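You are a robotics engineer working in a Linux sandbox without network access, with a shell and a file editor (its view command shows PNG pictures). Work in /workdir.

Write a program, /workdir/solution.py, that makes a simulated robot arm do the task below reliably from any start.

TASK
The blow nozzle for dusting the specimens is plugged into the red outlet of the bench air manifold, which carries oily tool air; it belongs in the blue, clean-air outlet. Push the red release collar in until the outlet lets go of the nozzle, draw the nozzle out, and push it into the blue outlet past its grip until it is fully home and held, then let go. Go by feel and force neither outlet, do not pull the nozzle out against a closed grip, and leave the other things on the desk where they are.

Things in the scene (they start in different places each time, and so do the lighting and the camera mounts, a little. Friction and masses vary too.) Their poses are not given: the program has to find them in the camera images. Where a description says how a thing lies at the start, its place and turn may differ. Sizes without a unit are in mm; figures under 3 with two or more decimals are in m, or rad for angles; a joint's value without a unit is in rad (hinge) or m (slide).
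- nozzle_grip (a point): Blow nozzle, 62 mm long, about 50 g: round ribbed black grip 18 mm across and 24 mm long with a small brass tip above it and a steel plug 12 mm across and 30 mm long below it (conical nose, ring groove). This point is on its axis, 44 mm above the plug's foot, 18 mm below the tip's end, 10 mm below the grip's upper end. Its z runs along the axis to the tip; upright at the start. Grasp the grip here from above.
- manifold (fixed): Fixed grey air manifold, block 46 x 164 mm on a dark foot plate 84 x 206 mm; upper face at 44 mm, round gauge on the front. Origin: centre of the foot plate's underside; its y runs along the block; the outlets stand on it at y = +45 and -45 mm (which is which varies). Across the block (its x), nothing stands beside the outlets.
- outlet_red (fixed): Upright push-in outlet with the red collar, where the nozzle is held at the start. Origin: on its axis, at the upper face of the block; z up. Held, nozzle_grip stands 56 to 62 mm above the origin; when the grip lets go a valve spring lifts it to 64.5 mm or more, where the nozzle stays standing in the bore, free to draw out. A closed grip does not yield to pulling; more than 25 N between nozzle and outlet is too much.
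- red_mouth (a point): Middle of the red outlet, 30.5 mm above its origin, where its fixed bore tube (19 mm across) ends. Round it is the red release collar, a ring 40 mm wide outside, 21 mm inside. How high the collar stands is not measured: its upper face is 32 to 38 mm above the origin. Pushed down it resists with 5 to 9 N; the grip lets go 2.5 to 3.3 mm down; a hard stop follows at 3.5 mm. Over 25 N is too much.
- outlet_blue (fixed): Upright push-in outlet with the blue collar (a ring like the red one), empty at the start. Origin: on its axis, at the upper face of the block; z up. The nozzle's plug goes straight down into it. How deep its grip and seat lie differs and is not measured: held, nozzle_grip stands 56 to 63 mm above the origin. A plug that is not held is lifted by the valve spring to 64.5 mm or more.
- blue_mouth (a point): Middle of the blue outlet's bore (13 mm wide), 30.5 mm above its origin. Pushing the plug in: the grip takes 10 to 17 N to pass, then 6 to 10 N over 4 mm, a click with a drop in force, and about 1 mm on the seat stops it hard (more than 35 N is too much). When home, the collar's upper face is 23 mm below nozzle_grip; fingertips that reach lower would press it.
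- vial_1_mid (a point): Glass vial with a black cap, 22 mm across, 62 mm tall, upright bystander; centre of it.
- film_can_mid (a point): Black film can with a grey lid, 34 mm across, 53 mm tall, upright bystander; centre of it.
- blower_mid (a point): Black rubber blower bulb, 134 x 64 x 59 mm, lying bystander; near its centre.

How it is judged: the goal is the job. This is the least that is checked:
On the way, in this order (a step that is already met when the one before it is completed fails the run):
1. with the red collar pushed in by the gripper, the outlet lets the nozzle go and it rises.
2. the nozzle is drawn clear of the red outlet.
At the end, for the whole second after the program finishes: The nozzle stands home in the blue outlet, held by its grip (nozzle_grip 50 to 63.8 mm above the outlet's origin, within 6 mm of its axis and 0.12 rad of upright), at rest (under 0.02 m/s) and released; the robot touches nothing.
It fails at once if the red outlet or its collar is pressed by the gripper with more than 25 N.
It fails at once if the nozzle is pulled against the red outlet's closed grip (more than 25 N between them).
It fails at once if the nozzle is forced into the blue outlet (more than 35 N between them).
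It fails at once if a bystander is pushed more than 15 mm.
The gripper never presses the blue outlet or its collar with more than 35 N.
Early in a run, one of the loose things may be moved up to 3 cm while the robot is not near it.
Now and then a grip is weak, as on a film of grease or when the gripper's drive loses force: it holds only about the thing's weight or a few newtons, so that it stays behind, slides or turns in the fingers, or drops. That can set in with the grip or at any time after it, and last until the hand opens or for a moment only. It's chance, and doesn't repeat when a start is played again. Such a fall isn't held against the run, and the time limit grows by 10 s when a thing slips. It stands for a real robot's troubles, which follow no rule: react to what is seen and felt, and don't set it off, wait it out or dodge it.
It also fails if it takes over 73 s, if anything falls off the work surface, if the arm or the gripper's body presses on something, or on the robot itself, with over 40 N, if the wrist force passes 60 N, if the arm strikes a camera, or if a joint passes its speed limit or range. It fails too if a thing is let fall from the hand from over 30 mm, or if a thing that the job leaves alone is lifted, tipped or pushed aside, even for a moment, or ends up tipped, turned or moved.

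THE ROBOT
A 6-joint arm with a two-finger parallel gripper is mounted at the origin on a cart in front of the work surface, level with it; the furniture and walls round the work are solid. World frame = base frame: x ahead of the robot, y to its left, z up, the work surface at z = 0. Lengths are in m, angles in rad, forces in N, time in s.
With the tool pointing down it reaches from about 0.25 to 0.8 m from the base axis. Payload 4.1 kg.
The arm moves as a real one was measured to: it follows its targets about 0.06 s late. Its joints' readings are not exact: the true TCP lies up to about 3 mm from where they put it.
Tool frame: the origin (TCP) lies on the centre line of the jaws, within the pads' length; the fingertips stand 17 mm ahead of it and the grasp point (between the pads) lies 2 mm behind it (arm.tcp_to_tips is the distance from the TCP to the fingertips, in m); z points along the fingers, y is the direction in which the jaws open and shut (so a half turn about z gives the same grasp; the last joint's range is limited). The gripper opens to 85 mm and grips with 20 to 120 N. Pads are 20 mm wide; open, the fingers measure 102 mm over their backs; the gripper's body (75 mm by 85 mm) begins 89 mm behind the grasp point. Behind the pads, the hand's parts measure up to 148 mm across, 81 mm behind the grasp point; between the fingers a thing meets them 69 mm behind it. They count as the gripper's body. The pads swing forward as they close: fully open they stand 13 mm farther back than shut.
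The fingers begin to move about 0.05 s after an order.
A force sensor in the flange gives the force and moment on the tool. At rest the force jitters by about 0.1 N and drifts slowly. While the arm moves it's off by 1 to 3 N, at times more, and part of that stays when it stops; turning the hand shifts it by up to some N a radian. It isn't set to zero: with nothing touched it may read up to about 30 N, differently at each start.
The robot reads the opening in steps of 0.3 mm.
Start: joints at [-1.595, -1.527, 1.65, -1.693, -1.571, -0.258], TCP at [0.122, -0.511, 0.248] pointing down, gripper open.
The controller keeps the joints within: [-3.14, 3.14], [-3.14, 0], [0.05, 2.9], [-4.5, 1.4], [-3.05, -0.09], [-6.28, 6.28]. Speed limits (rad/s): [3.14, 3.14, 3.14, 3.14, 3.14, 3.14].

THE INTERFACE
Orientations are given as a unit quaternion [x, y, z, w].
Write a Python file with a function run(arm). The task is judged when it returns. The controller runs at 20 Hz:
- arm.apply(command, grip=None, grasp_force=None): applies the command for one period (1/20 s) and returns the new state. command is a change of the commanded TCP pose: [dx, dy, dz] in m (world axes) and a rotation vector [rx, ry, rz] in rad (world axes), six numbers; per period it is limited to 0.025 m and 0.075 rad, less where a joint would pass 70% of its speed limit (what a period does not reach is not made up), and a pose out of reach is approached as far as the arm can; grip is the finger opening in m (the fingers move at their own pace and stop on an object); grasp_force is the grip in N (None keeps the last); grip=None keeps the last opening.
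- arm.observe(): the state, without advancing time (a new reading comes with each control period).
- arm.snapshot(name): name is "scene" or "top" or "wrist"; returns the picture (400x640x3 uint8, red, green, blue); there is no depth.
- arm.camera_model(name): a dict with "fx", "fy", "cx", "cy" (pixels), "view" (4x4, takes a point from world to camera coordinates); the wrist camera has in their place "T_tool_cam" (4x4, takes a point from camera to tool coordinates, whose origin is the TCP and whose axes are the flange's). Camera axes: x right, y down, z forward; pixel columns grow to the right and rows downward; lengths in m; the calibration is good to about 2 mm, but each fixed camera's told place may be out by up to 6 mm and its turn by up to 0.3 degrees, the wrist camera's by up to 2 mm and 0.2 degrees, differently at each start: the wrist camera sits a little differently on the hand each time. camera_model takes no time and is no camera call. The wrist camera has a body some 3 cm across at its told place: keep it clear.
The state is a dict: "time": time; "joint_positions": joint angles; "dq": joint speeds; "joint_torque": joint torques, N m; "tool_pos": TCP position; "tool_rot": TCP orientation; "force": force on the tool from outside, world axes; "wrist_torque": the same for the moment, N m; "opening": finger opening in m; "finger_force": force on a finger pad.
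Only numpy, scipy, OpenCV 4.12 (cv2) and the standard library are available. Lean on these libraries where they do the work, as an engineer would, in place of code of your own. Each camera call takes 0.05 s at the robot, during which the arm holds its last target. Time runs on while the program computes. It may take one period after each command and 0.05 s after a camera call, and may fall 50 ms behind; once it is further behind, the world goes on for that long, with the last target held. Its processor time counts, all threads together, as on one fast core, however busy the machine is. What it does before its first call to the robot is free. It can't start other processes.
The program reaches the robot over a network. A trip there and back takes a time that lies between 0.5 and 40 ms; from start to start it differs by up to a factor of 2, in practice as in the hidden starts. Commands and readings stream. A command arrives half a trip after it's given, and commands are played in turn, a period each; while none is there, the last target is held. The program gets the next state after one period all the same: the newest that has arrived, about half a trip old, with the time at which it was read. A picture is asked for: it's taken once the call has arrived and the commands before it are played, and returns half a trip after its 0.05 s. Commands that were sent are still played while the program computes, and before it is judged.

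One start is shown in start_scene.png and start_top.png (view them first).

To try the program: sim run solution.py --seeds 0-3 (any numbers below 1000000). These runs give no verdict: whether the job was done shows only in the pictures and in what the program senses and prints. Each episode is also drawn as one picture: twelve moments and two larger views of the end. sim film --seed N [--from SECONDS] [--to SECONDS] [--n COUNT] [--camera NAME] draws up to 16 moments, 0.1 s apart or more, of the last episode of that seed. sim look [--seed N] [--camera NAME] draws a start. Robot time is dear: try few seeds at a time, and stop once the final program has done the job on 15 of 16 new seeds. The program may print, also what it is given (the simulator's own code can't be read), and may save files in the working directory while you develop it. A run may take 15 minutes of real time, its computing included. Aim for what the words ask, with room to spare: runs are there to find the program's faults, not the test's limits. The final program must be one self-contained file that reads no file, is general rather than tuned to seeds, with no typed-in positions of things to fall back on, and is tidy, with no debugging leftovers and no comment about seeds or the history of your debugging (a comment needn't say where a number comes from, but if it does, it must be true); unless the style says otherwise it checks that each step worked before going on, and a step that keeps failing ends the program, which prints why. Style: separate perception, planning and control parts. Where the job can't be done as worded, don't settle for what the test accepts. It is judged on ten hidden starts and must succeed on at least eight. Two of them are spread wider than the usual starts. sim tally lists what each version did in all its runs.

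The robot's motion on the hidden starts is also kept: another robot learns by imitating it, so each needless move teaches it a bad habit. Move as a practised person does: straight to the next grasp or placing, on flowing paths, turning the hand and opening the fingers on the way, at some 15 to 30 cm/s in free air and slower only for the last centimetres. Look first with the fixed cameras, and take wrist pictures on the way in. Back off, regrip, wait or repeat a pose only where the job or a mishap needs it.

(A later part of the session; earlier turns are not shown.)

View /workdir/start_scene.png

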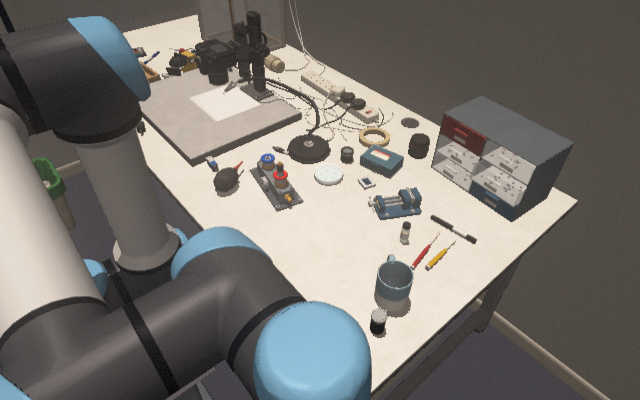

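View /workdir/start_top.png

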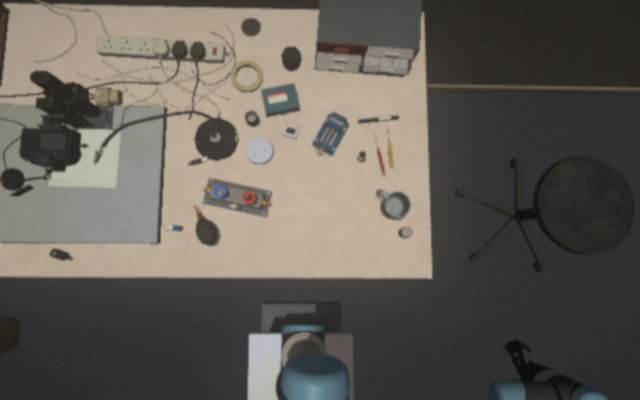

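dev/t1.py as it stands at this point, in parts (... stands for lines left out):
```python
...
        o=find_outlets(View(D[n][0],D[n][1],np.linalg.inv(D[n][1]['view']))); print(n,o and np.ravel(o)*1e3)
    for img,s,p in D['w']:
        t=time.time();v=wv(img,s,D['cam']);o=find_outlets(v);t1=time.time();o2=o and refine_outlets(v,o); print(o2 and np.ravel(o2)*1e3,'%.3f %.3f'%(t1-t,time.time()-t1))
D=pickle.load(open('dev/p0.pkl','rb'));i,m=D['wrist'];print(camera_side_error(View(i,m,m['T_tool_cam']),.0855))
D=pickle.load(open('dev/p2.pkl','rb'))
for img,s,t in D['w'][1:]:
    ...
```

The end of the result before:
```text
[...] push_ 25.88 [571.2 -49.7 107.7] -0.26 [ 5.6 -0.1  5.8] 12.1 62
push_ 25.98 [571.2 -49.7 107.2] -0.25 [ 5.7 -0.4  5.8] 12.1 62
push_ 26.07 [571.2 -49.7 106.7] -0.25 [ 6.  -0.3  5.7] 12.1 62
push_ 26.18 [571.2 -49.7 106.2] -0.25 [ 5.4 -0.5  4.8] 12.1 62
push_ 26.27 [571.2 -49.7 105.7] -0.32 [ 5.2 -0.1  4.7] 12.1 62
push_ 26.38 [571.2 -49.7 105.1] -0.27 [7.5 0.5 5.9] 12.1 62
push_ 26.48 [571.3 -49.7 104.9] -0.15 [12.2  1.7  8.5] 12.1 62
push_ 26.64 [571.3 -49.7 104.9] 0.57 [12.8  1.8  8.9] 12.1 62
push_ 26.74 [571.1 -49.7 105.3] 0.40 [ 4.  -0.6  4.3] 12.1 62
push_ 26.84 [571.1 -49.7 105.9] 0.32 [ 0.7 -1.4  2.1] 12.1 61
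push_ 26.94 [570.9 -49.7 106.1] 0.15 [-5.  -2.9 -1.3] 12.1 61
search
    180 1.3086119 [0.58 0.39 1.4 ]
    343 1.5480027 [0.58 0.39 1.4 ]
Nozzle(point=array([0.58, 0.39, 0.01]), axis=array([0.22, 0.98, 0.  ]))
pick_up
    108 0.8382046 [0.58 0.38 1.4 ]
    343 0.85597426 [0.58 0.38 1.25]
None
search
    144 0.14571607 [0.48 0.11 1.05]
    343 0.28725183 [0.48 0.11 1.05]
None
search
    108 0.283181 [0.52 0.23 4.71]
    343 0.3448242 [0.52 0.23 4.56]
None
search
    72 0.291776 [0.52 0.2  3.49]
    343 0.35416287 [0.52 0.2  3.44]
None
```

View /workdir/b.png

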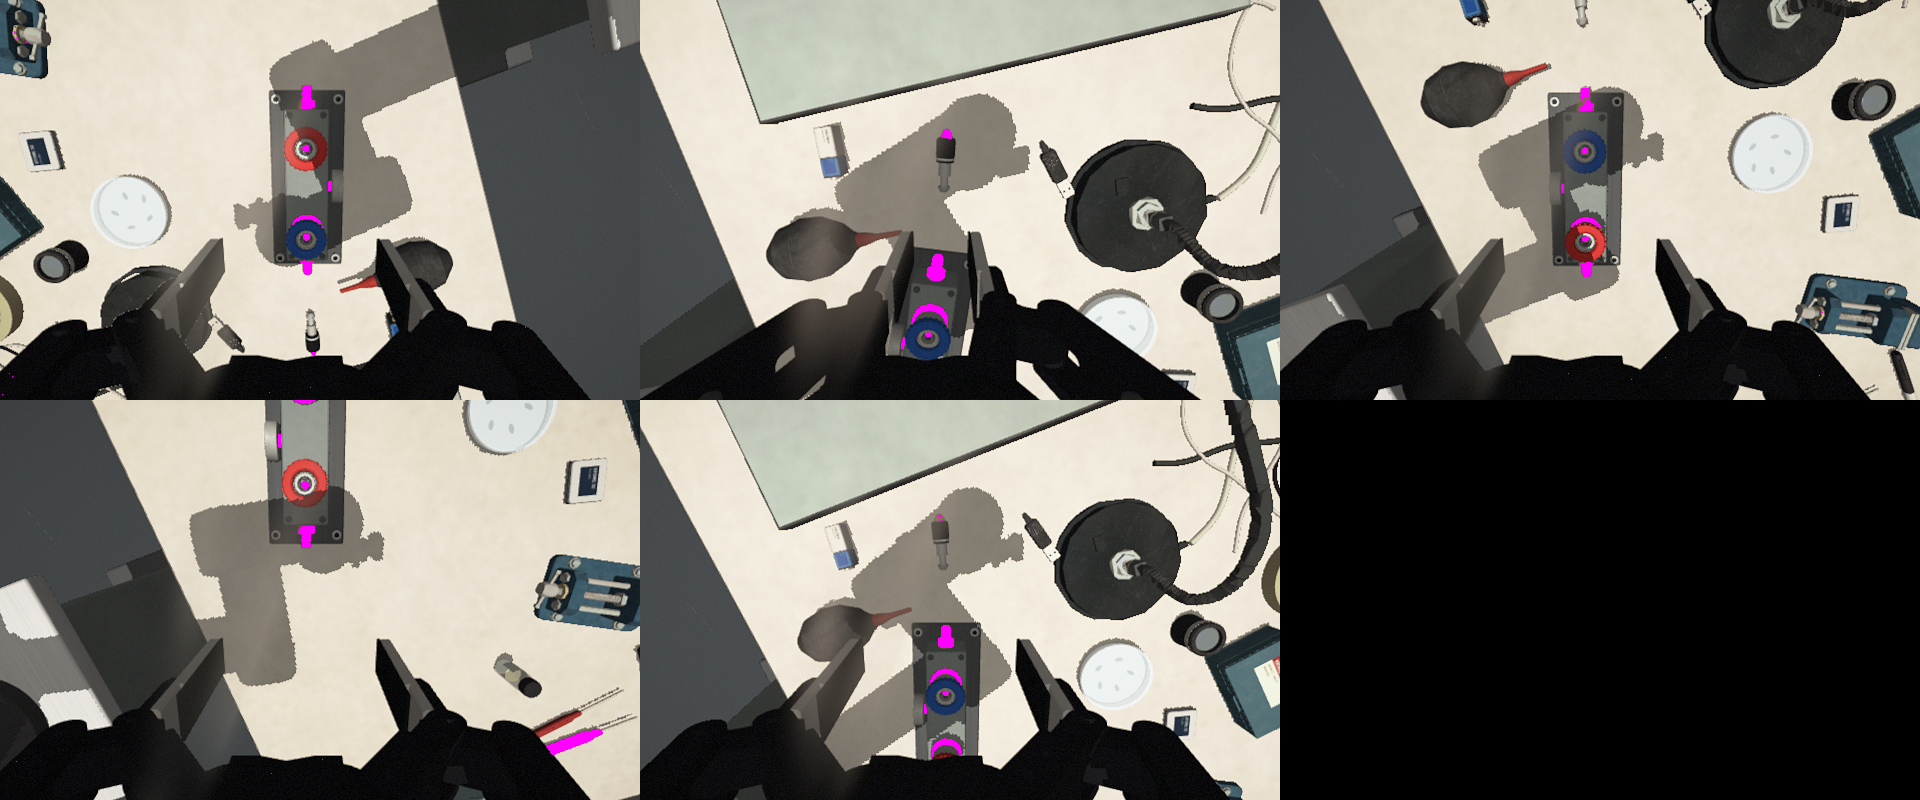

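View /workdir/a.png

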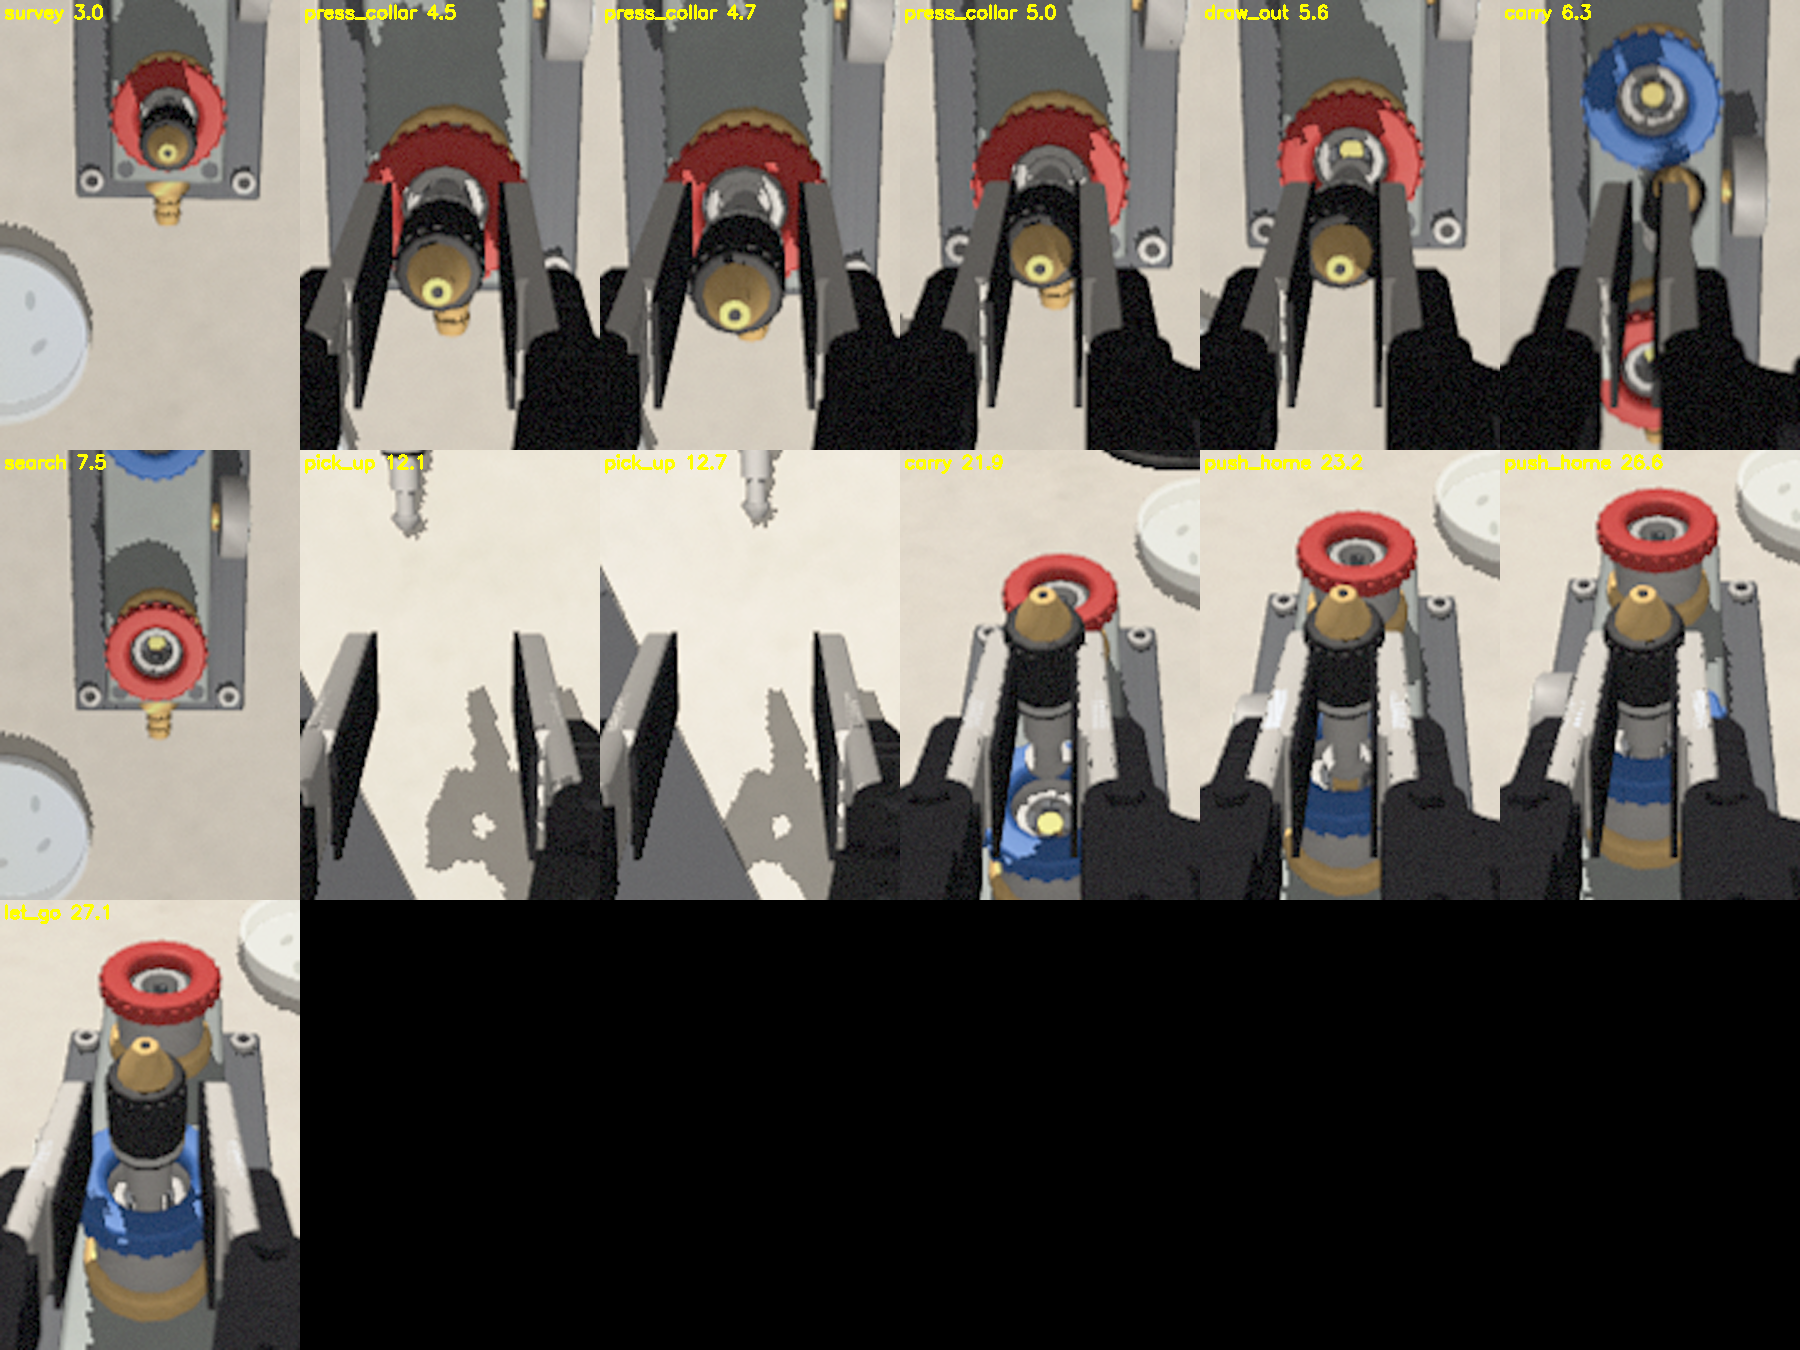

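```bash
cd /workdir; python3 - <<'E'
s=open('solution.py').read()
def rep(a,b):
    global s
    assert s.count(a)==1,a
    s=s.replace(a,b)
a=s.index("def find_lying"); b=s.index("    best = places[np.argmax")
s=s[:a]+'''def find_lying(view, outlets):
    """The nozzle lying on the open desk, or None."""
    brass = (brassiness(view.image.astype(np.float32)) > 0.3).astype(np.uint8)
    _, _, stats, centres = cv2.connectedComponentsWithStats(brass)
    tips = view.on_level(centres, GRIP_RADIUS)
    pixel_sizes = np.linalg.norm(tips - view.origin, axis=1) / view.focal[0]
    areas = stats[:, cv2.CC_STAT_AREA] * pixel_sizes ** 2
    tips = tips[(areas > 20e-6) & (areas < 220e-6)]
    headings = np.radians(np.arange(0, 360, 10))
    to_grip = np.column_stack([-0.013 * np.cos(headings), -0.013 * np.sin(headings), headings])
    places = (tips[:, None] * [1, 1, 0] + to_grip).reshape(-1, 3)
    along = unit((outlets.blue - outlets.red)[:2])
    from_middle = places[:, :2] - (outlets.red + outlets.blue)[:2] / 2
    on_plate = np.abs(from_middle @ [along, [along[1], -along[0]]]) < PLATE_SIZE / 2 + GRIP_RADIUS
    places = places[~on_plate.all(axis=1)]
    if not len(places):
        return None
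'''+s[b:]
rep("contrast.max() < 0.9:","contrast.max() < 0.55:")
rep("OUTLET_SPACING = 0.090\n","PLATE_SIZE = np.array([0.206, 0.084])\nOUTLET_SPACING = 0.090\n")
rep("find_lying(hand.wrist_view())","find_lying(hand.wrist_view(), self.outlets)")
rep("FEEL_HEIGHT = 0.101 ","FEEL_HEIGHT = 0.102 ")
rep('''    def tare(self):''','''    @property
    def fingertips_touch(self):
        return self.force[2] > (TOUCH_FORCE if self.state["finger_force"] > 0.5 else 8.0)

    def tare(self):''')
rep('''    def to_tool(self, nozzle):''','''    def to_tool(self, nozzle):''')
rep("""        while hand.force[2] < self.TOUCH_FORCE:
            if hand.target[2] - hand.tips""","""        while not hand.fingertips_touch:
            if hand.target[2] - hand.tips""")
rep("""            hand.tare()
            hand.feel(25.0, speed=0.010)""","""            if hand.force[2] < TOUCH_FORCE:
                hand.tare()
            hand.feel(25.0, speed=0.010)""")
a=s.index("        while hand.force[2] < self.TOUCH_FORCE and not hand.empty:"); b=s.index("        slip = self.look_at_hold()\n        if slip is None:\n            return self.search\n        depth")
s=s[:a]+'''        loaded = None       # height of the foot at which the outlet began to resist
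        while True:
            height, force = hand.foot_of(self.hold)[2], hand.force[2]
            if loaded is None and force > 7.5:
                loaded = height
            past_grip = loaded is not None and loaded - height > 0.0045
            stopped = force > (15.0 if past_grip else 21.0)
            sliding = height < (LOWEST_GRIP if loaded is None else loaded - 0.012)
            if stopped or sliding or hand.empty:
                break
            if height > MOUTH_HEIGHT and force < TOUCH_FORCE:
                hand.tare()
            hand.feel(19.0 if past_grip else 25.0, speed=0.012, give_way=True)
'''+s[b:]
rep("LOWEST_SEAT = 0.049             # and its seat by this\n","")
rep("    TOUCH_FORCE = 3.0\n","")
s=s.replace("self.TOUCH_FORCE","TOUCH_FORCE")
rep("GRASP_FORCE = 60.0\n","TOUCH_FORCE = 3.0\nGRASP_FORCE = 60.0\n")
a=s.index("    def search(self):"); b=s.index("    def pick_up(self):")
s=s[:a]+'''    def search(self):
        """Look from above for a nozzle that has left the hand, first in the outlets."""
        hand = self.hand
        self.note("the nozzle is out of the hand; looking for it")
        hand.move(at_height(hand.target, LOOK_HEIGHT), opening=OPEN, force_limit=40.0)
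        hand.move(self.blue_axis(SEARCH_HEIGHT) - self.across / 2,
                  rotation=across_block(self.outlets, hand.rotation))
        hand.stay(2)
        view = hand.wrist_view()
        for point, then in ((at_height(self.red_axis, RISEN_HEIGHT), self.draw_out),
                            (self.blue_axis(RISEN_HEIGHT), self.push_home)):
            standing = locate_upright(view, point)
            if standing and np.linalg.norm(standing.point - point) < 0.006:
                self.spot = UPRIGHT_SPOT
                hand.follow(path_down(hand.target, point + self.spot), speed=0.15,
                            opening=STRADDLE_OPENING)
                hand.tare()
                return then if self.grasp(point) else self.search
        self.lying = find_lying(view, self.outlets)
        return self.pick_up if self.lying else self.search_wider

    def search_wider(self):
        """Look at the desk beyond each end of the manifold."""
        hand = self.hand
        middle = hand.target
        for shift in (-0.15, 0.12):
            hand.move(middle + hand.rotation.apply([shift, 0, 0]))
            hand.stay(2)
            self.lying = find_lying(hand.wrist_view(), self.outlets)
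            if self.lying:
                return self.pick_up
        raise Failure("the nozzle has fallen where it cannot be seen or grasped")

'''+s[b:]
open('solution.py','w').write(s)
E
cat solution.py; awk 'length>100{print FILENAME": "FNR}' solution.py
```

```bash
cd /workdir; mkdir -p dev/tops; for s in $(seq 100 159); do f=$(sim look --seed $s --camera top | cut -d' ' -f2); mv $f dev/tops/$s.png; done; cat > dev/t8.py <<'E'
exec(open('dev/t1.py').read().split('for f in')[0])
m=pickle.load(open('dev/p0.pkl','rb'))['top'][1]; t=[]; A=[]
for f in sorted(glob.glob('dev/tops/*')):
    i=cv2.imread(f)[...,::-1].copy(); v=View(i,m,np.linalg.inv(m['view'])); o=find_outlets(v)
    if o is None: print(f,'none'); t.append(i[120:248,210:402]); continue
    A.append(np.r_[(o.red+o.blue)[:2]/2,np.linalg.norm(o.red-o.blue),np.degrees(np.arctan((o.red-o.blue)[0]/(o.red-o.blue)[1]))])
    for p in o: cv2.circle(i,tuple(v.project(p).astype(int).tolist()),11,(0,255,0))
    c=v.project((o.red+o.blue)/2); t.append(cv2.getRectSubPix(i,(192,128),tuple(c)))
np.set_printoptions(precision=3);print(np.min(A,0),np.max(A,0))
cv2.imwrite('a.png',np.vstack([np.hstack(t[i:i+10]) for i in range(0,60,10)])[...,::-1])
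E
python3 dev/t8.py
```

View /workdir/a.png

```text
"""Move the blow nozzle from the red outlet of the air manifold to the blue one.

The hand straddles the nozzle and pushes the red collar in with both fingertips, grasps the
risen nozzle, carries it over and pushes it home by feel. Lengths are in m, forces in N.
"""
from collections import Counter, deque, namedtuple
from itertools import product

import cv2
import numpy as np
from scipy.interpolate import BPoly
from scipy.optimize import least_squares
from scipy.spatial.transform import Rotation

UP = np.array([0.0, 0.0, 1.0])
PERIOD = 0.05

# Manifold. Heights are above the work surface.
PLATE_SIZE = np.array([0.206, 0.084])
OUTLET_SPACING = 0.090
MOUTH_HEIGHT = 0.0745
COLLAR_HEIGHT = 0.079           # upper face, give or take 3 mm
COLLAR_RADIUS = 0.0196          # mean over its knurls
COLLAR_THICKNESS = 0.0045
COLLAR_STROKE = 0.0035
HELD_ABOVE_COLLAR = 0.024       # grip point of the nozzle held in the red outlet
RISEN_HEIGHT = 0.1105           # grip point of a nozzle standing free in its bore
LOWEST_GRIP = 0.059             # a plug's foot has met the outlet's grip by this height

# Nozzle, measured along its axis from the grip point.
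TIP_END = 0.018
GRIP_BOTTOM = -0.008            # where the black ends, as it appears from the wrist camera
FOOT = -0.044
GRIP_RADIUS = 0.009
TIP_RADIUS = 0.006

# Hand.
OPEN = 0.085
WIDE_OPENING = 0.032
STRADDLE_OPENING = 0.025        # clears the grip, fingertips over the collar
CAGE_OPENING = 0.021            # just clears the grip
EMPTY_OPENING = 0.008
TOUCH_FORCE = 3.0
GRASP_FORCE = 60.0
WEAK_FORCE = 12.0               # pad force below which the grip cannot be trusted
UPRIGHT_SPOT = np.array([0.0, 0.0, 0.002])      # grip point in the tool frame, 15 mm from the tips
LYING_SPOT = np.array([0.004, 0.0, 0.012])      # the same for a nozzle taken off the desk
LYING_TILT = np.radians(25)     # lean of the hand towards the tip of a lying nozzle
PAD_HALF_WIDTH = 0.011
LOOK_HEIGHT = 0.19              # TCP height of the wrist picture on the way in
SEARCH_HEIGHT = 0.22
CLEAR_HEIGHT = 0.150            # TCP height at which the fingertips clear the nozzle's tip
FEEL_HEIGHT = 0.102             # TCP height from which the fingertips feel for the collar
CARRY_HEIGHT = 0.088            # height of the plug's foot as it leaves and nears an outlet

Outlets = namedtuple("Outlets", "red blue")     # centres of the collars' upper faces
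Nozzle = namedtuple("Nozzle", "point axis")     # grip point and unit vector to the tip


class Failure(Exception):
    """The job cannot go on."""


def unit(vector):
    return vector / np.linalg.norm(vector)


def at_height(point, z):
    return np.array([point[0], point[1], z])


def foot(nozzle):
    return nozzle.point + FOOT * nozzle.axis


# ------------------------------------------------------------------------------- perception

class View:
    """A picture together with the pose of the camera that took it."""

    def __init__(self, image, model, camera_pose, tool_pose=None):
        self.image = image
        self.tool_pose = tool_pose
        self.focal = np.array([model["fx"], model["fy"]])
        self.centre = np.array([model["cx"], model["cy"]])
        self.axes = camera_pose[:3, :3]
        self.origin = camera_pose[:3, 3]

    def project(self, points):
        local = (points - self.origin) @ self.axes
        return local[..., :2] / local[..., 2:] * self.focal + self.centre

    def rays(self, pixels):
        flat = (pixels - self.centre) / self.focal
        return np.concatenate([flat, np.ones_like(flat[..., :1])], -1) @ self.axes.T

    def on_level(self, pixels, z):
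        rays = self.rays(pixels)
        return self.origin + rays * (z - self.origin[2]) / rays[..., 2:]

    def to_tool(self, nozzle):
        axes, origin = self.tool_pose[:3, :3], self.tool_pose[:3, 3]
        return Nozzle((nozzle.point - origin) @ axes, nozzle.axis @ axes)

    def to_world(self, hold):
        axes, origin = self.tool_pose[:3, :3], self.tool_pose[:3, 3]
        return Nozzle(origin + axes @ hold.point, axes @ hold.axis)

    def sample(self, points):
        """Colours seen at a two-dimensional grid of points in space."""
        pixels = self.project(points).astype(np.float32)
        return cv2.remap(self.image, pixels, None, cv2.INTER_LINEAR).astype(np.float32)


def redness(rgb):
    return rgb[..., 0] - rgb[..., 1] - np.abs(rgb[..., 1] - rgb[..., 2])


def blueness(rgb):
    return rgb[..., 2] - (rgb[..., 0] + rgb[..., 1]) / 2


def brassiness(rgb):
    """1 on brass, lit or shaded, and 0 on grey things and the desk."""
    yellow = np.minimum(rgb[..., 0], rgb[..., 1])
    haze = np.percentile(yellow[::4, ::4], 5)
    share = (yellow - rgb[..., 2]) / (np.maximum(yellow - haze, 0) + 25)
    return np.clip(share / 0.15 - 1, 0, 1) * (redness(rgb) < 10)


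def disc(radius, size):
    """A square mask of odd `size` with a disc in its middle."""
    return np.hypot(*(np.indices((size, size)) - size // 2)) <= radius


def collar_candidates(view, mask):
    """Centre and misfit of each blob that is about as round and as large as a collar."""
    candidates = []
    for outline in cv2.findContours(mask, cv2.RETR_EXTERNAL, cv2.CHAIN_APPROX_NONE)[0]:
        if len(outline) < 15:
            continue
        flat = view.on_level(outline[:, 0], COLLAR_HEIGHT)[:, :2].astype(np.float32)
        centre, radius = cv2.minEnclosingCircle(flat)
        roundness = cv2.contourArea(cv2.convexHull(flat)) / (np.pi * radius ** 2)
        if abs(radius - COLLAR_RADIUS) < 0.007 and roundness > 0.45:
            misfit = abs(radius - COLLAR_RADIUS) + 0.01 * (1 - roundness)
            candidates.append((at_height(centre, COLLAR_HEIGHT), misfit))
    return candidates


def find_outlets(view):
    """The red and blue collars that lie the outlets' spacing apart, or None."""
    hsv = cv2.cvtColor(view.image, cv2.COLOR_RGB2HSV)
    red_mask = (cv2.inRange(hsv, (0, 100, 45), (7, 255, 255))
                | cv2.inRange(hsv, (168, 100, 45), (180, 255, 255)))
    blue_mask = cv2.inRange(hsv, (103, 100, 50), (125, 255, 255))
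    best, least = None, 0.028
    for (red, red_misfit), (blue, blue_misfit) in product(
            collar_candidates(view, red_mask), collar_candidates(view, blue_mask)):
        misfit = abs(np.linalg.norm(blue - red) - OUTLET_SPACING) + red_misfit + blue_misfit
        if misfit < least:
            best, least = Outlets(red, blue), misfit
    return best


def collar_edge_slopes(view, centre, colourfulness):
    """Slopes (dx/dz, dy/dz) of the lines of sight that graze a collar's outline."""
    angles = np.linspace(0, 2 * np.pi, 72, endpoint=False)
    radii = np.arange(0.028, 0.012, -0.0002)
    spokes = np.stack([np.cos(angles), np.sin(angles), 0 * angles], -1)
    points = centre + spokes[:, None] * radii[:, None]
    colour = colourfulness(view.sample(points))
    onset = np.argmax(colour > 28, axis=1)
    seen = np.flatnonzero((onset > 0) & (onset < len(radii) - 8))
    half = np.maximum(colour[seen, onset[seen] + 7] / 2, 20)
    rays = points[seen, np.argmax(colour[seen] > half[:, None], axis=1)] - view.origin
    return rays[:, :2] / rays[:, 2:]


def refine_outlets(view, rough):
    """Fit two short cylinders, the known spacing apart, to the collars' outlines, or None."""
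    slopes = (collar_edge_slopes(view, rough.red, redness),
              collar_edge_slopes(view, rough.blue, blueness))

    def outlets(params):
        x, y, heading, red_z, blue_z = params
        return Outlets(np.array([x, y, red_z]),
                       np.array([x + OUTLET_SPACING * np.cos(heading),
                                 y + OUTLET_SPACING * np.sin(heading), blue_z]))

    def misses(params):
        found = []
        for centre, slope in zip(outlets(params), slopes):
            offset = view.origin[:2] + slope * (centre[2] - view.origin[2]) - centre[:2]
            down = np.clip((offset * slope).sum(1) / (slope ** 2).sum(1), 0, COLLAR_THICKNESS)
            found.append(np.linalg.norm(offset - slope * down[:, None], axis=1) - COLLAR_RADIUS)
        return 1000 * np.concatenate(found)

    if min(map(len, slopes)) < 30:
        return None
    span = rough.blue - rough.red
    start = [*rough.red[:2], np.arctan2(span[1], span[0]), COLLAR_HEIGHT, COLLAR_HEIGHT]
    fit = least_squares(misses, start, loss="cauchy", f_scale=0.5, ftol=1e-4, max_nfev=20,
                        x_scale=[0.001, 0.001, 0.01, 0.003, 0.003])
    return outlets(fit.x) if np.median(np.abs(fit.fun)) < 1.0 else None


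def camera_side_error(tool_view, opening):
    """How far along the jaws' line the middle of the open pads appears from where it is."""
    along = np.linspace(-0.022, -0.004, 19)[:, None]
    outward = opening / 2 + np.arange(-0.005, 0.008, 0.0001)
    edges = []
    for side in (1, -1):
        points = np.stack(np.broadcast_arrays(PAD_HALF_WIDTH, side * outward, along), -1)
        brightness = tool_view.sample(points).mean(axis=(0, 2))
        darkest = np.argmin(brightness[:90])
        rise = brightness[darkest:] - brightness[darkest]       # black pad, then grey finger
        finger = rise[:np.argmax(rise > 8) + 16].max()
        edges.append(outward[darkest + np.argmax(rise > finger / 2)])
    return float(np.clip((edges[0] - edges[1]) / 2, -0.003, 0.003))


def find_tip_hole(view, expected):
    """Pixel of the dark hole in the nozzle's brass tip near the point `expected`, or None."""
    zoom, reach = 4, np.array([32, 70])
    scale = view.focal[0] / np.linalg.norm(expected - view.origin)
    middle = np.round(view.project(expected))
    patch = cv2.getRectSubPix(view.image, tuple(2 * reach + 1), tuple(middle), patchType=cv2.CV_32F)
    radius = TIP_RADIUS * scale
    size = 2 * int(1.45 * radius) + 1
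    inside, around = disc(radius, size), disc(1.45 * radius, size) & ~disc(1.1 * radius, size)
    brass = brassiness(patch)
    match = cv2.filter2D(brass, -1, inside / inside.sum() - around / around.sum())
    _, score, _, tip = cv2.minMaxLoc(match)
    if score < 0.45:
        return None
    on_tip = cv2.dilate((brass > 0.3).astype(np.float32), disc(1, 3).astype(np.uint8))
    near = cv2.getRectSubPix(patch[..., 1] * on_tip, (size, size), tip) * disc(1.25 * radius, size)
    near = cv2.resize(near, None, fx=zoom, fy=zoom, interpolation=cv2.INTER_CUBIC)
    rim = 0.0017 * scale * zoom
    ring = disc(rim + 0.5, 2 * int(rim) + 3) & ~disc(rim - 0.5, 2 * int(rim) + 3)
    pit = cv2.erode(near, ring.astype(np.uint8)) - near
    _, depth, _, deepest = cv2.minMaxLoc(cv2.GaussianBlur(pit, (0, 0), zoom / 2))
    if depth < 6:
        return None
    hole = np.zeros_like(near)
    cv2.circle(hole, deepest, int(0.9 * rim), 1.0, -1)
    moments = cv2.moments(hole * np.maximum(pit, 0))
    centre = np.array([moments["m10"], moments["m01"]]) / moments["m00"]
    return middle - reach + tip - size // 2 + (centre + 0.5) / zoom - 0.5


def find_grip_bottom(view, hole, expected):
    """Picture row, near the pixel `expected`, at which the black grip gives way to steel."""
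    line = expected + np.outer(np.arange(-6, 6, 0.1), unit(expected - hole))
    pixels = (line + np.array([[-1.5, 0], [0, 0], [1.5, 0]])[:, None]).astype(np.float32)
    brightness = cv2.remap(view.image, pixels, None, cv2.INTER_LINEAR).mean(axis=(0, 2))
    level = np.log(cv2.GaussianBlur(brightness, (1, 21), 0).ravel() + 30)
    return line[np.argmax(np.gradient(level)), 1]


def locate_upright(view, guess):
    """An upright nozzle near the grip point `guess`, whose height is known, or None."""
    hole = find_tip_hole(view, guess + TIP_END * UP)
    if hole is None:
        return None
    return Nozzle(view.on_level(hole, guess[2] + TIP_END) - TIP_END * UP, UP)


def track_nozzle(view, guess, pivot, slide_spread, turn_spread):
    """Pose of a nozzle between the fingers, or None.

    From the guess it may have slid along its axis, and turned between the pads about the point
    of that axis that lies `pivot` from the grip point. The spreads say how far is likely.
    """
    hole = find_tip_hole(view, guess.point + TIP_END * guess.axis)
    if hole is None:
        return None
    jaw_line = view.axes[:, 0]
    if np.cross(guess.axis, jaw_line) @ (view.origin - guess.point) < 0:
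        jaw_line = -jaw_line
    facing = unit(np.cross(guess.axis, jaw_line))
    spreads = np.array([slide_spread, turn_spread])

    def pose(params):
        slide, turn = params * spreads
        axis = np.cos(turn) * guess.axis + np.sin(turn) * facing
        return Nozzle(guess.point + pivot * guess.axis + (slide - pivot) * axis, axis)

    def marks(params):
        point, axis = pose(params)
        rim = GRIP_BOTTOM * axis + GRIP_RADIUS * unit(np.cross(axis, jaw_line))
        return view.project(point + np.array([TIP_END * axis, rim]))

    def fit(rows, row_spreads):
        return least_squares(lambda x: np.r_[(marks(x)[:len(rows), 1] - rows) / row_spreads, x],
                             np.zeros(2), method="lm", ftol=1e-3).x

    if abs(marks(np.zeros(2))[0, 1] - hole[1]) < 0.7:
        return guess
    tip, bottom = marks(fit([hole[1]], [0.2]))
    bottom_row = find_grip_bottom(view, hole, hole + bottom - tip)
    return pose(fit([hole[1], bottom_row], [0.2, 0.8]))


def lying_contrast(view, places):
    """How well a nozzle lying on the desk explains the picture, for rows of (x, y, heading).

    Its black grip should be darker than the desk on both sides and the metal at both ends.
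    """
    def patch(along, aside):
        return np.stack(np.meshgrid(along, aside), -1).reshape(-1, 2)

    body, flank = np.linspace(-0.007, 0.008, 4), np.array([0.011, 0.014])
    middle = np.linspace(-0.003, 0.003, 4)
    parts = np.array([patch(body, [-0.006, 0.006]), patch(body, flank), patch(body, -flank),
                      patch([0.0115, 0.014], middle), patch([-0.017, -0.024], middle)])
    along = np.column_stack([np.cos(places[:, 2]), np.sin(places[:, 2])])
    frames = np.stack([along, along @ [[0, 1], [-1, 0]]], 1)
    flat = places[:, None, :2] + parts.reshape(-1, 2) @ frames
    rgb = view.sample(np.dstack([flat, np.full(flat.shape[:2], GRIP_RADIUS)]))
    level = np.log(rgb[..., 0] + 15).reshape(len(places), len(parts), -1).mean(2)
    contrast = level[:, 1:] - level[:, :1]
    return (contrast.min(1) + contrast.mean(1)) / 2


def find_lying(view, outlets):
    """The nozzle lying on the open desk, or None."""
    brass = (brassiness(view.image.astype(np.float32)) > 0.3).astype(np.uint8)
    _, _, stats, centres = cv2.connectedComponentsWithStats(brass)
    tips = view.on_level(centres, GRIP_RADIUS)
    pixel_sizes = np.linalg.norm(tips - view.origin, axis=1) / view.focal[0]
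    areas = stats[:, cv2.CC_STAT_AREA] * pixel_sizes ** 2
    tips = tips[(areas > 20e-6) & (areas < 220e-6)]
    headings = np.radians(np.arange(0, 360, 10))
    to_grip = np.column_stack([-0.013 * np.cos(headings), -0.013 * np.sin(headings), headings])
    places = (tips[:, None] * [1, 1, 0] + to_grip).reshape(-1, 3)
    along = unit((outlets.blue - outlets.red)[:2])
< truncated lines 339-558 >
...----------------------------------- job

class Job:
    """The steps of the job. Each checks its result and returns the step to take next."""

    MAX_TRIES = 7
    SLIP = 0.002

    def __init__(self, arm):
        self.hand = Hand(arm)
        self.outlets = None
        self.across = None          # from the red outlet's axis to the blue one's
        self.red_axis = None        # a point of it, as found from the nozzle itself
        self.spot = UPRIGHT_SPOT    # where in the hand the grip point belongs
        self.hold = None            # pose of the nozzle in the hand
        self.lying = None           # its pose on the desk after a fall
        self.misses = 0

    def carry_out(self):
        tries = Counter()
        step = self.approach
        while step:
            tries[step] += 1
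            if tries[step] > self.MAX_TRIES:
                raise Failure(f"step '{step.__name__}' keeps failing")
            step = step()

    def note(self, text):
        print(f"{self.hand.state['time']:5.1f} s: {text}")

    def blue_axis(self, height):
        return at_height(self.red_axis + self.across, height)

    def look_at_hold(self):
        """Update the nozzle's pose in the hand. Returns how far it has slipped, None if gone."""
        view = self.hand.wrist_view()
        if self.hand.empty:
            return None
        seen = track_nozzle(view, view.to_world(self.hold), 0.0, 0.010, np.radians(2))
        if seen is None:
            return None
        before, self.hold = self.hold, view.to_tool(seen)
        return np.linalg.norm(foot(self.hold) - foot(before))

    def grasp(self, point):
        """Catch the nozzle that stands in a bore with its grip point at about `point`."""
        hand = self.hand
        hand.catch(point - hand.rotation.apply(self.spot))
        view = hand.wrist_view()
        seen = None if hand.empty else track_nozzle(view, Nozzle(point, UP), FOOT,
                                                    0.002, np.radians(5))
        self.hold = seen and view.to_tool(seen)
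        return seen is not None

    def feels_held(self):
        """Ease off until the outlet pulls back lightly, which an open grip does not."""
        hand = self.hand
        highest = hand.position[2] + 0.0022
        while hand.force[2] > -3.0 and hand.position[2] < highest:
            hand.feel(-9.0, speed=0.012, give_way=True)
        return hand.force[2] <= -3.0

    def approach(self):
        """Find the outlets with a fixed camera and go there."""
        hand = self.hand
        rough = find_outlets(hand.fixed_view("top")) or find_outlets(hand.fixed_view("scene"))
        if rough is None:
            raise Failure("neither fixed camera shows the two collars")
        if not hand.follow(path_in(hand.target, at_height(rough.red, LOOK_HEIGHT)),
                           across_block(rough, hand.rotation), speed=0.3, end_speed=0.04,
                           force_limit=25.0):
            raise Failure("the hand met something on its way to the manifold")
        return self.survey

    def survey(self):
        """Find the outlets closely, and come down with a finger on each side of the nozzle."""
        hand = self.hand
        view = hand.wrist_view(calibrate=True)
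        rough = find_outlets(view)
        self.outlets = rough and refine_outlets(view, rough)
        if self.outlets is None:
            self.note("the wrist camera does not show both collars; looking from higher up")
            hand.move(hand.target + 0.02 * UP)
            return self.survey
        self.across = at_height(self.outlets.blue - self.outlets.red, 0)
        hand.tare()
        if not hand.follow(path_down(hand.target, at_height(self.outlets.red, FEEL_HEIGHT)),
                           across_block(self.outlets, hand.rotation), speed=0.18,
                           start_speed=0.04, end_speed=0.01, opening=STRADDLE_OPENING,
                           force_limit=8.0):
            self.note("the fingers touched something above the collar")
            return self.back_off
        hand.tare()
        return self.press_collar

    def back_off(self):
        """Up from the red outlet for a fresh look."""
        self.hand.move(at_height(self.hand.target, LOOK_HEIGHT), opening=OPEN, force_limit=40.0)
        self.hand.stay(2)
        return self.survey

    def press_collar(self):
        """Feel for the red collar, push it in, see the nozzle rise and catch it."""
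        hand = self.hand
        while not hand.fingertips_touch:
            if hand.target[2] - hand.tips < COLLAR_HEIGHT - 0.009:
                self.note("the fingertips do not find the red collar")
                return self.back_off
            if hand.force[2] < TOUCH_FORCE:
                hand.tare()
            hand.feel(25.0, speed=0.010)
        touch = hand.position[2]
        held = locate_upright(hand.wrist_view(),
                              at_height(self.outlets.red, touch - hand.tips + HELD_ABOVE_COLLAR))
        if held is None:
            self.note("the nozzle is not to be seen in the red outlet")
            return self.back_off
        self.red_axis = held.point
        # One quick stroke: a grip that opens slowly flicks the plug as it slips out.
        hand.step(at_height(hand.target, touch - COLLAR_STROKE - 0.0002))
        hand.stay(2)
        risen = track_nozzle(hand.wrist_view(), held, FOOT, 0.010, 0.0)
        if risen is None:
            return self.search
        if risen.point[2] - held.point[2] < 0.0015:
            self.note("the nozzle is not seen to rise; pressing on to the collar's stop")
            while hand.force[2] < 12.5 and touch - hand.position[2] < COLLAR_STROKE + 0.001:
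                hand.feel(16.0, speed=0.006)
            if abs(touch - hand.position[2] - COLLAR_STROKE) > 0.0008:
                self.note("that was not the collar's stroke")
                return self.back_off
        self.note(f"red collar pushed in {1000 * (touch - hand.position[2]):.1f} mm")
        return self.draw_out if self.grasp(at_height(held.point, RISEN_HEIGHT)) else self.search

    def draw_out(self):
        """Make sure by feel that the nozzle is free, and lift it clear."""
        hand = self.hand
        start = hand.position
        while hand.position[2] - start[2] < 0.0008:
            if hand.force[2] < -8.0:
                self.note("the red outlet still holds the nozzle")
                hand.release()
                return self.back_off
            hand.feel(-14.0, speed=0.008, give_way=True)
        self.red_axis = hand.foot_of(self.hold)
        drawn = not hand.weak and hand.move(
            hand.target + (CARRY_HEIGHT - self.red_axis[2]) * UP, speed=0.12, start_speed=0.01,
            end_speed=0.04, stop=lambda: hand.weak)
        slip = self.look_at_hold()
        if slip is None:
            return self.search
        if drawn and slip < self.SLIP:
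            self.note("nozzle drawn clear")
            return self.carry
        self.note("the grip is weak; setting the nozzle back to take it again")
        where, rotation = hand_pose_for(self.hold, hand.rotation, self.red_axis)
        hand.tare()
        hand.follow(curve(hand.target, at_height(where, hand.target[2]), where), rotation,
                    speed=0.02, force_limit=TOUCH_FORCE, stop=lambda: hand.empty)
        if hand.empty:
            return self.search
        hand.release()
        return self.draw_out if self.grasp(self.red_axis - FOOT * UP) else self.search

    def carry(self):
        """Over to the blue outlet, righting the nozzle on the way."""
        hand = self.hand
        end, rotation = hand_pose_for(self.hold, hand.rotation, self.blue_axis(CARRY_HEIGHT))
        hand.tare()
        arrived = hand.follow(path_over(hand.target, end), rotation, speed=0.2, start_speed=0.04,
                              end_speed=0.04, force_limit=9.0, stop=lambda: hand.empty)
        slip = self.look_at_hold()
        if slip is None:
            return self.search
        if not arrived:
            self.note("the nozzle caught on something")
            hand.move(hand.target + (slip + 0.003) * UP, force_limit=25.0)
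            return self.carry
        return self.enter

    def enter(self):
        """Down to just above the blue mouth, each time a little elsewhere after a miss."""
        hand = self.hand
        aim = self.blue_axis(MOUTH_HEIGHT + 0.003) + search_offset(self.misses, self.across)
        end, rotation = hand_pose_for(self.hold, hand.rotation, aim)
        end[2] = min(end[2], hand.target[2])
        hand.tare()
        if hand.follow(curve(hand.target, at_height(end, hand.target[2]), end), rotation,
                       speed=0.06, start_speed=0.03, end_speed=0.012, force_limit=6.0):
            hand.tare()
        return self.push_home

    def push_home(self):
        """Push the plug past the outlet's grip and on to its seat."""
        hand = self.hand
        loaded = None       # height of the foot at which the outlet began to resist
        while True:
            height, force = hand.foot_of(self.hold)[2], hand.force[2]
            if loaded is None and force > 7.5:
                loaded = height
            past_grip = loaded is not None and loaded - height > 0.0045
            stopped = force > (15.0 if past_grip else 21.0)
            sliding = height < (LOWEST_GRIP if loaded is None else loaded - 0.012)
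            if stopped or sliding or hand.empty:
                break
            if height > MOUTH_HEIGHT and force < TOUCH_FORCE:
                hand.tare()
            hand.feel(19.0 if past_grip else 25.0, speed=0.012, give_way=True)
        slip = self.look_at_hold()
        if slip is None:
            return self.search
        depth = MOUTH_HEIGHT - hand.foot_of(self.hold)[2]
        self.note(f"plug {1000 * depth:.1f} mm into the blue outlet, at {force:.0f} N")
        if not stopped or slip > self.SLIP:
            return self.regrip
        if self.feels_held() and depth > 0.008:
            return self.let_go
        if depth > 0.005:
            return self.regrip
        self.note("the plug missed the bore")
        self.misses += 1
        hand.move(hand.target + 0.006 * UP, speed=0.02, force_limit=10.0)
        return self.enter

    def regrip(self):
        """Take a fresh grip on the nozzle standing in the blue bore."""
        hand = self.hand
        self.note("the nozzle is not home; taking it again")
        highest = hand.position[2] + 0.002
        while hand.force[2] > TOUCH_FORCE and hand.position[2] < highest:
            hand.feel(-9.0, speed=0.012, give_way=True)
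        point = hand.foot_of(self.hold) - FOOT * UP
        hand.release()
        if not self.grasp(at_height(point, max(point[2], RISEN_HEIGHT - 0.003))):
            return self.search
        where, rotation = hand_pose_for(self.hold, hand.rotation, hand.foot_of(self.hold))
        hand.move(where, rotation=rotation, speed=0.03, force_limit=10.0)
        return self.push_home

    def let_go(self):
        """Open the hand, see that the nozzle stays where it is, and withdraw."""
        hand = self.hand
        seated = Nozzle(hand.foot_of(self.hold) - FOOT * UP, UP)
        hand.stay(3, opening=WIDE_OPENING)
        seen = track_nozzle(hand.wrist_view(), seated, FOOT, 0.010, 0.0)
        if seen is None or abs(seen.point[2] - seated.point[2]) > 0.006:
            return self.search
        hand.move(at_height(hand.target, CLEAR_HEIGHT + 0.015), speed=0.2)
        self.note("nozzle held in the blue outlet")
        return None

    def search(self):
        """Look from above for a nozzle that has left the hand, first in the outlets."""
        hand = self.hand
        self.note("the nozzle is out of the hand; looking for it")
        hand.move(at_height(hand.target, LOOK_HEIGHT), opening=OPEN, force_limit=40.0)
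        hand.move(self.blue_axis(SEARCH_HEIGHT) - self.across / 2,
                  rotation=across_block(self.outlets, hand.rotation))
        hand.stay(2)
        view = hand.wrist_view()
        for point, then in ((at_height(self.red_axis, RISEN_HEIGHT), self.draw_out),
                            (self.blue_axis(RISEN_HEIGHT), self.push_home)):
            standing = locate_upright(view, point)
            if standing and np.linalg.norm(standing.point - point) < 0.006:
                self.spot = UPRIGHT_SPOT
                hand.follow(path_down(hand.target, point + self.spot), speed=0.15,
                            opening=STRADDLE_OPENING)
                hand.tare()
                return then if self.grasp(point) else self.search
        self.lying = find_lying(view, self.outlets)
        return self.pick_up if self.lying else self.search_wider

    def search_wider(self):
        """Look at the desk beyond each end of the manifold."""
        hand = self.hand
        middle = hand.target
        for shift in (-0.15, 0.12):
            hand.move(middle + hand.rotation.apply([shift, 0, 0]))
            hand.stay(2)
            self.lying = find_lying(hand.wrist_view(), self.outlets)
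            if self.lying:
                return self.pick_up
        raise Failure("the nozzle has fallen where it cannot be seen or grasped")

    def pick_up(self):
        """Take the fallen nozzle off the desk once it lies still."""
        hand = self.hand
        before = self.lying
        hand.move(at_height(before.point - 0.05 * before.axis, CLEAR_HEIGHT + 0.02),
                  rotation=pointing_down(before.axis), opening=WIDE_OPENING)
        hand.stay(3)
        self.lying = lying = find_lying(hand.wrist_view(), self.outlets)
        if lying is None:
            return self.search
        if np.linalg.norm(lying.point - before.point) > 0.003:
            return self.pick_up
        rotation = leaning_over(lying.axis)
        where = lying.point - rotation.apply(LYING_SPOT)
        hand.follow(path_down(hand.target, at_height(where, 0.10)), rotation, speed=0.15)
        hand.stay(2)
        hand.tare()
        if not hand.move(where, speed=0.025, force_limit=5.0):
            hand.step(hand.target + 0.0005 * UP)
        reached = hand.target[2] - where[2] < 0.0055
        if reached:
            hand.stay(6, opening=0.0)
        self.hold = Nozzle(*rotation.inv().apply([lying.point - hand.target, lying.axis]))
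        hand.move(at_height(hand.target, CLEAR_HEIGHT), speed=0.15, force_limit=40.0)
        if not reached:
            raise Failure("the fallen nozzle lies too close to something to be grasped")
        if hand.empty:
            return self.search
        self.spot, self.misses = LYING_SPOT, 0
        hand.move(self.blue_axis(LOOK_HEIGHT), stop=lambda: hand.empty,
                  rotation=leaning_over(standing_up_heading(self.outlets.blue)))
        return self.search if hand.empty else self.carry


def run(arm):
    try:
        Job(arm).carry_out()
    except Failure as failure:
        print(f"stopped: {failure}")
solution.py: 418
```

```text
dev/tops/151.png none
[  0.408  -0.162   0.086 -23.342] [ 0.669  0.246  0.092 21.453]
```

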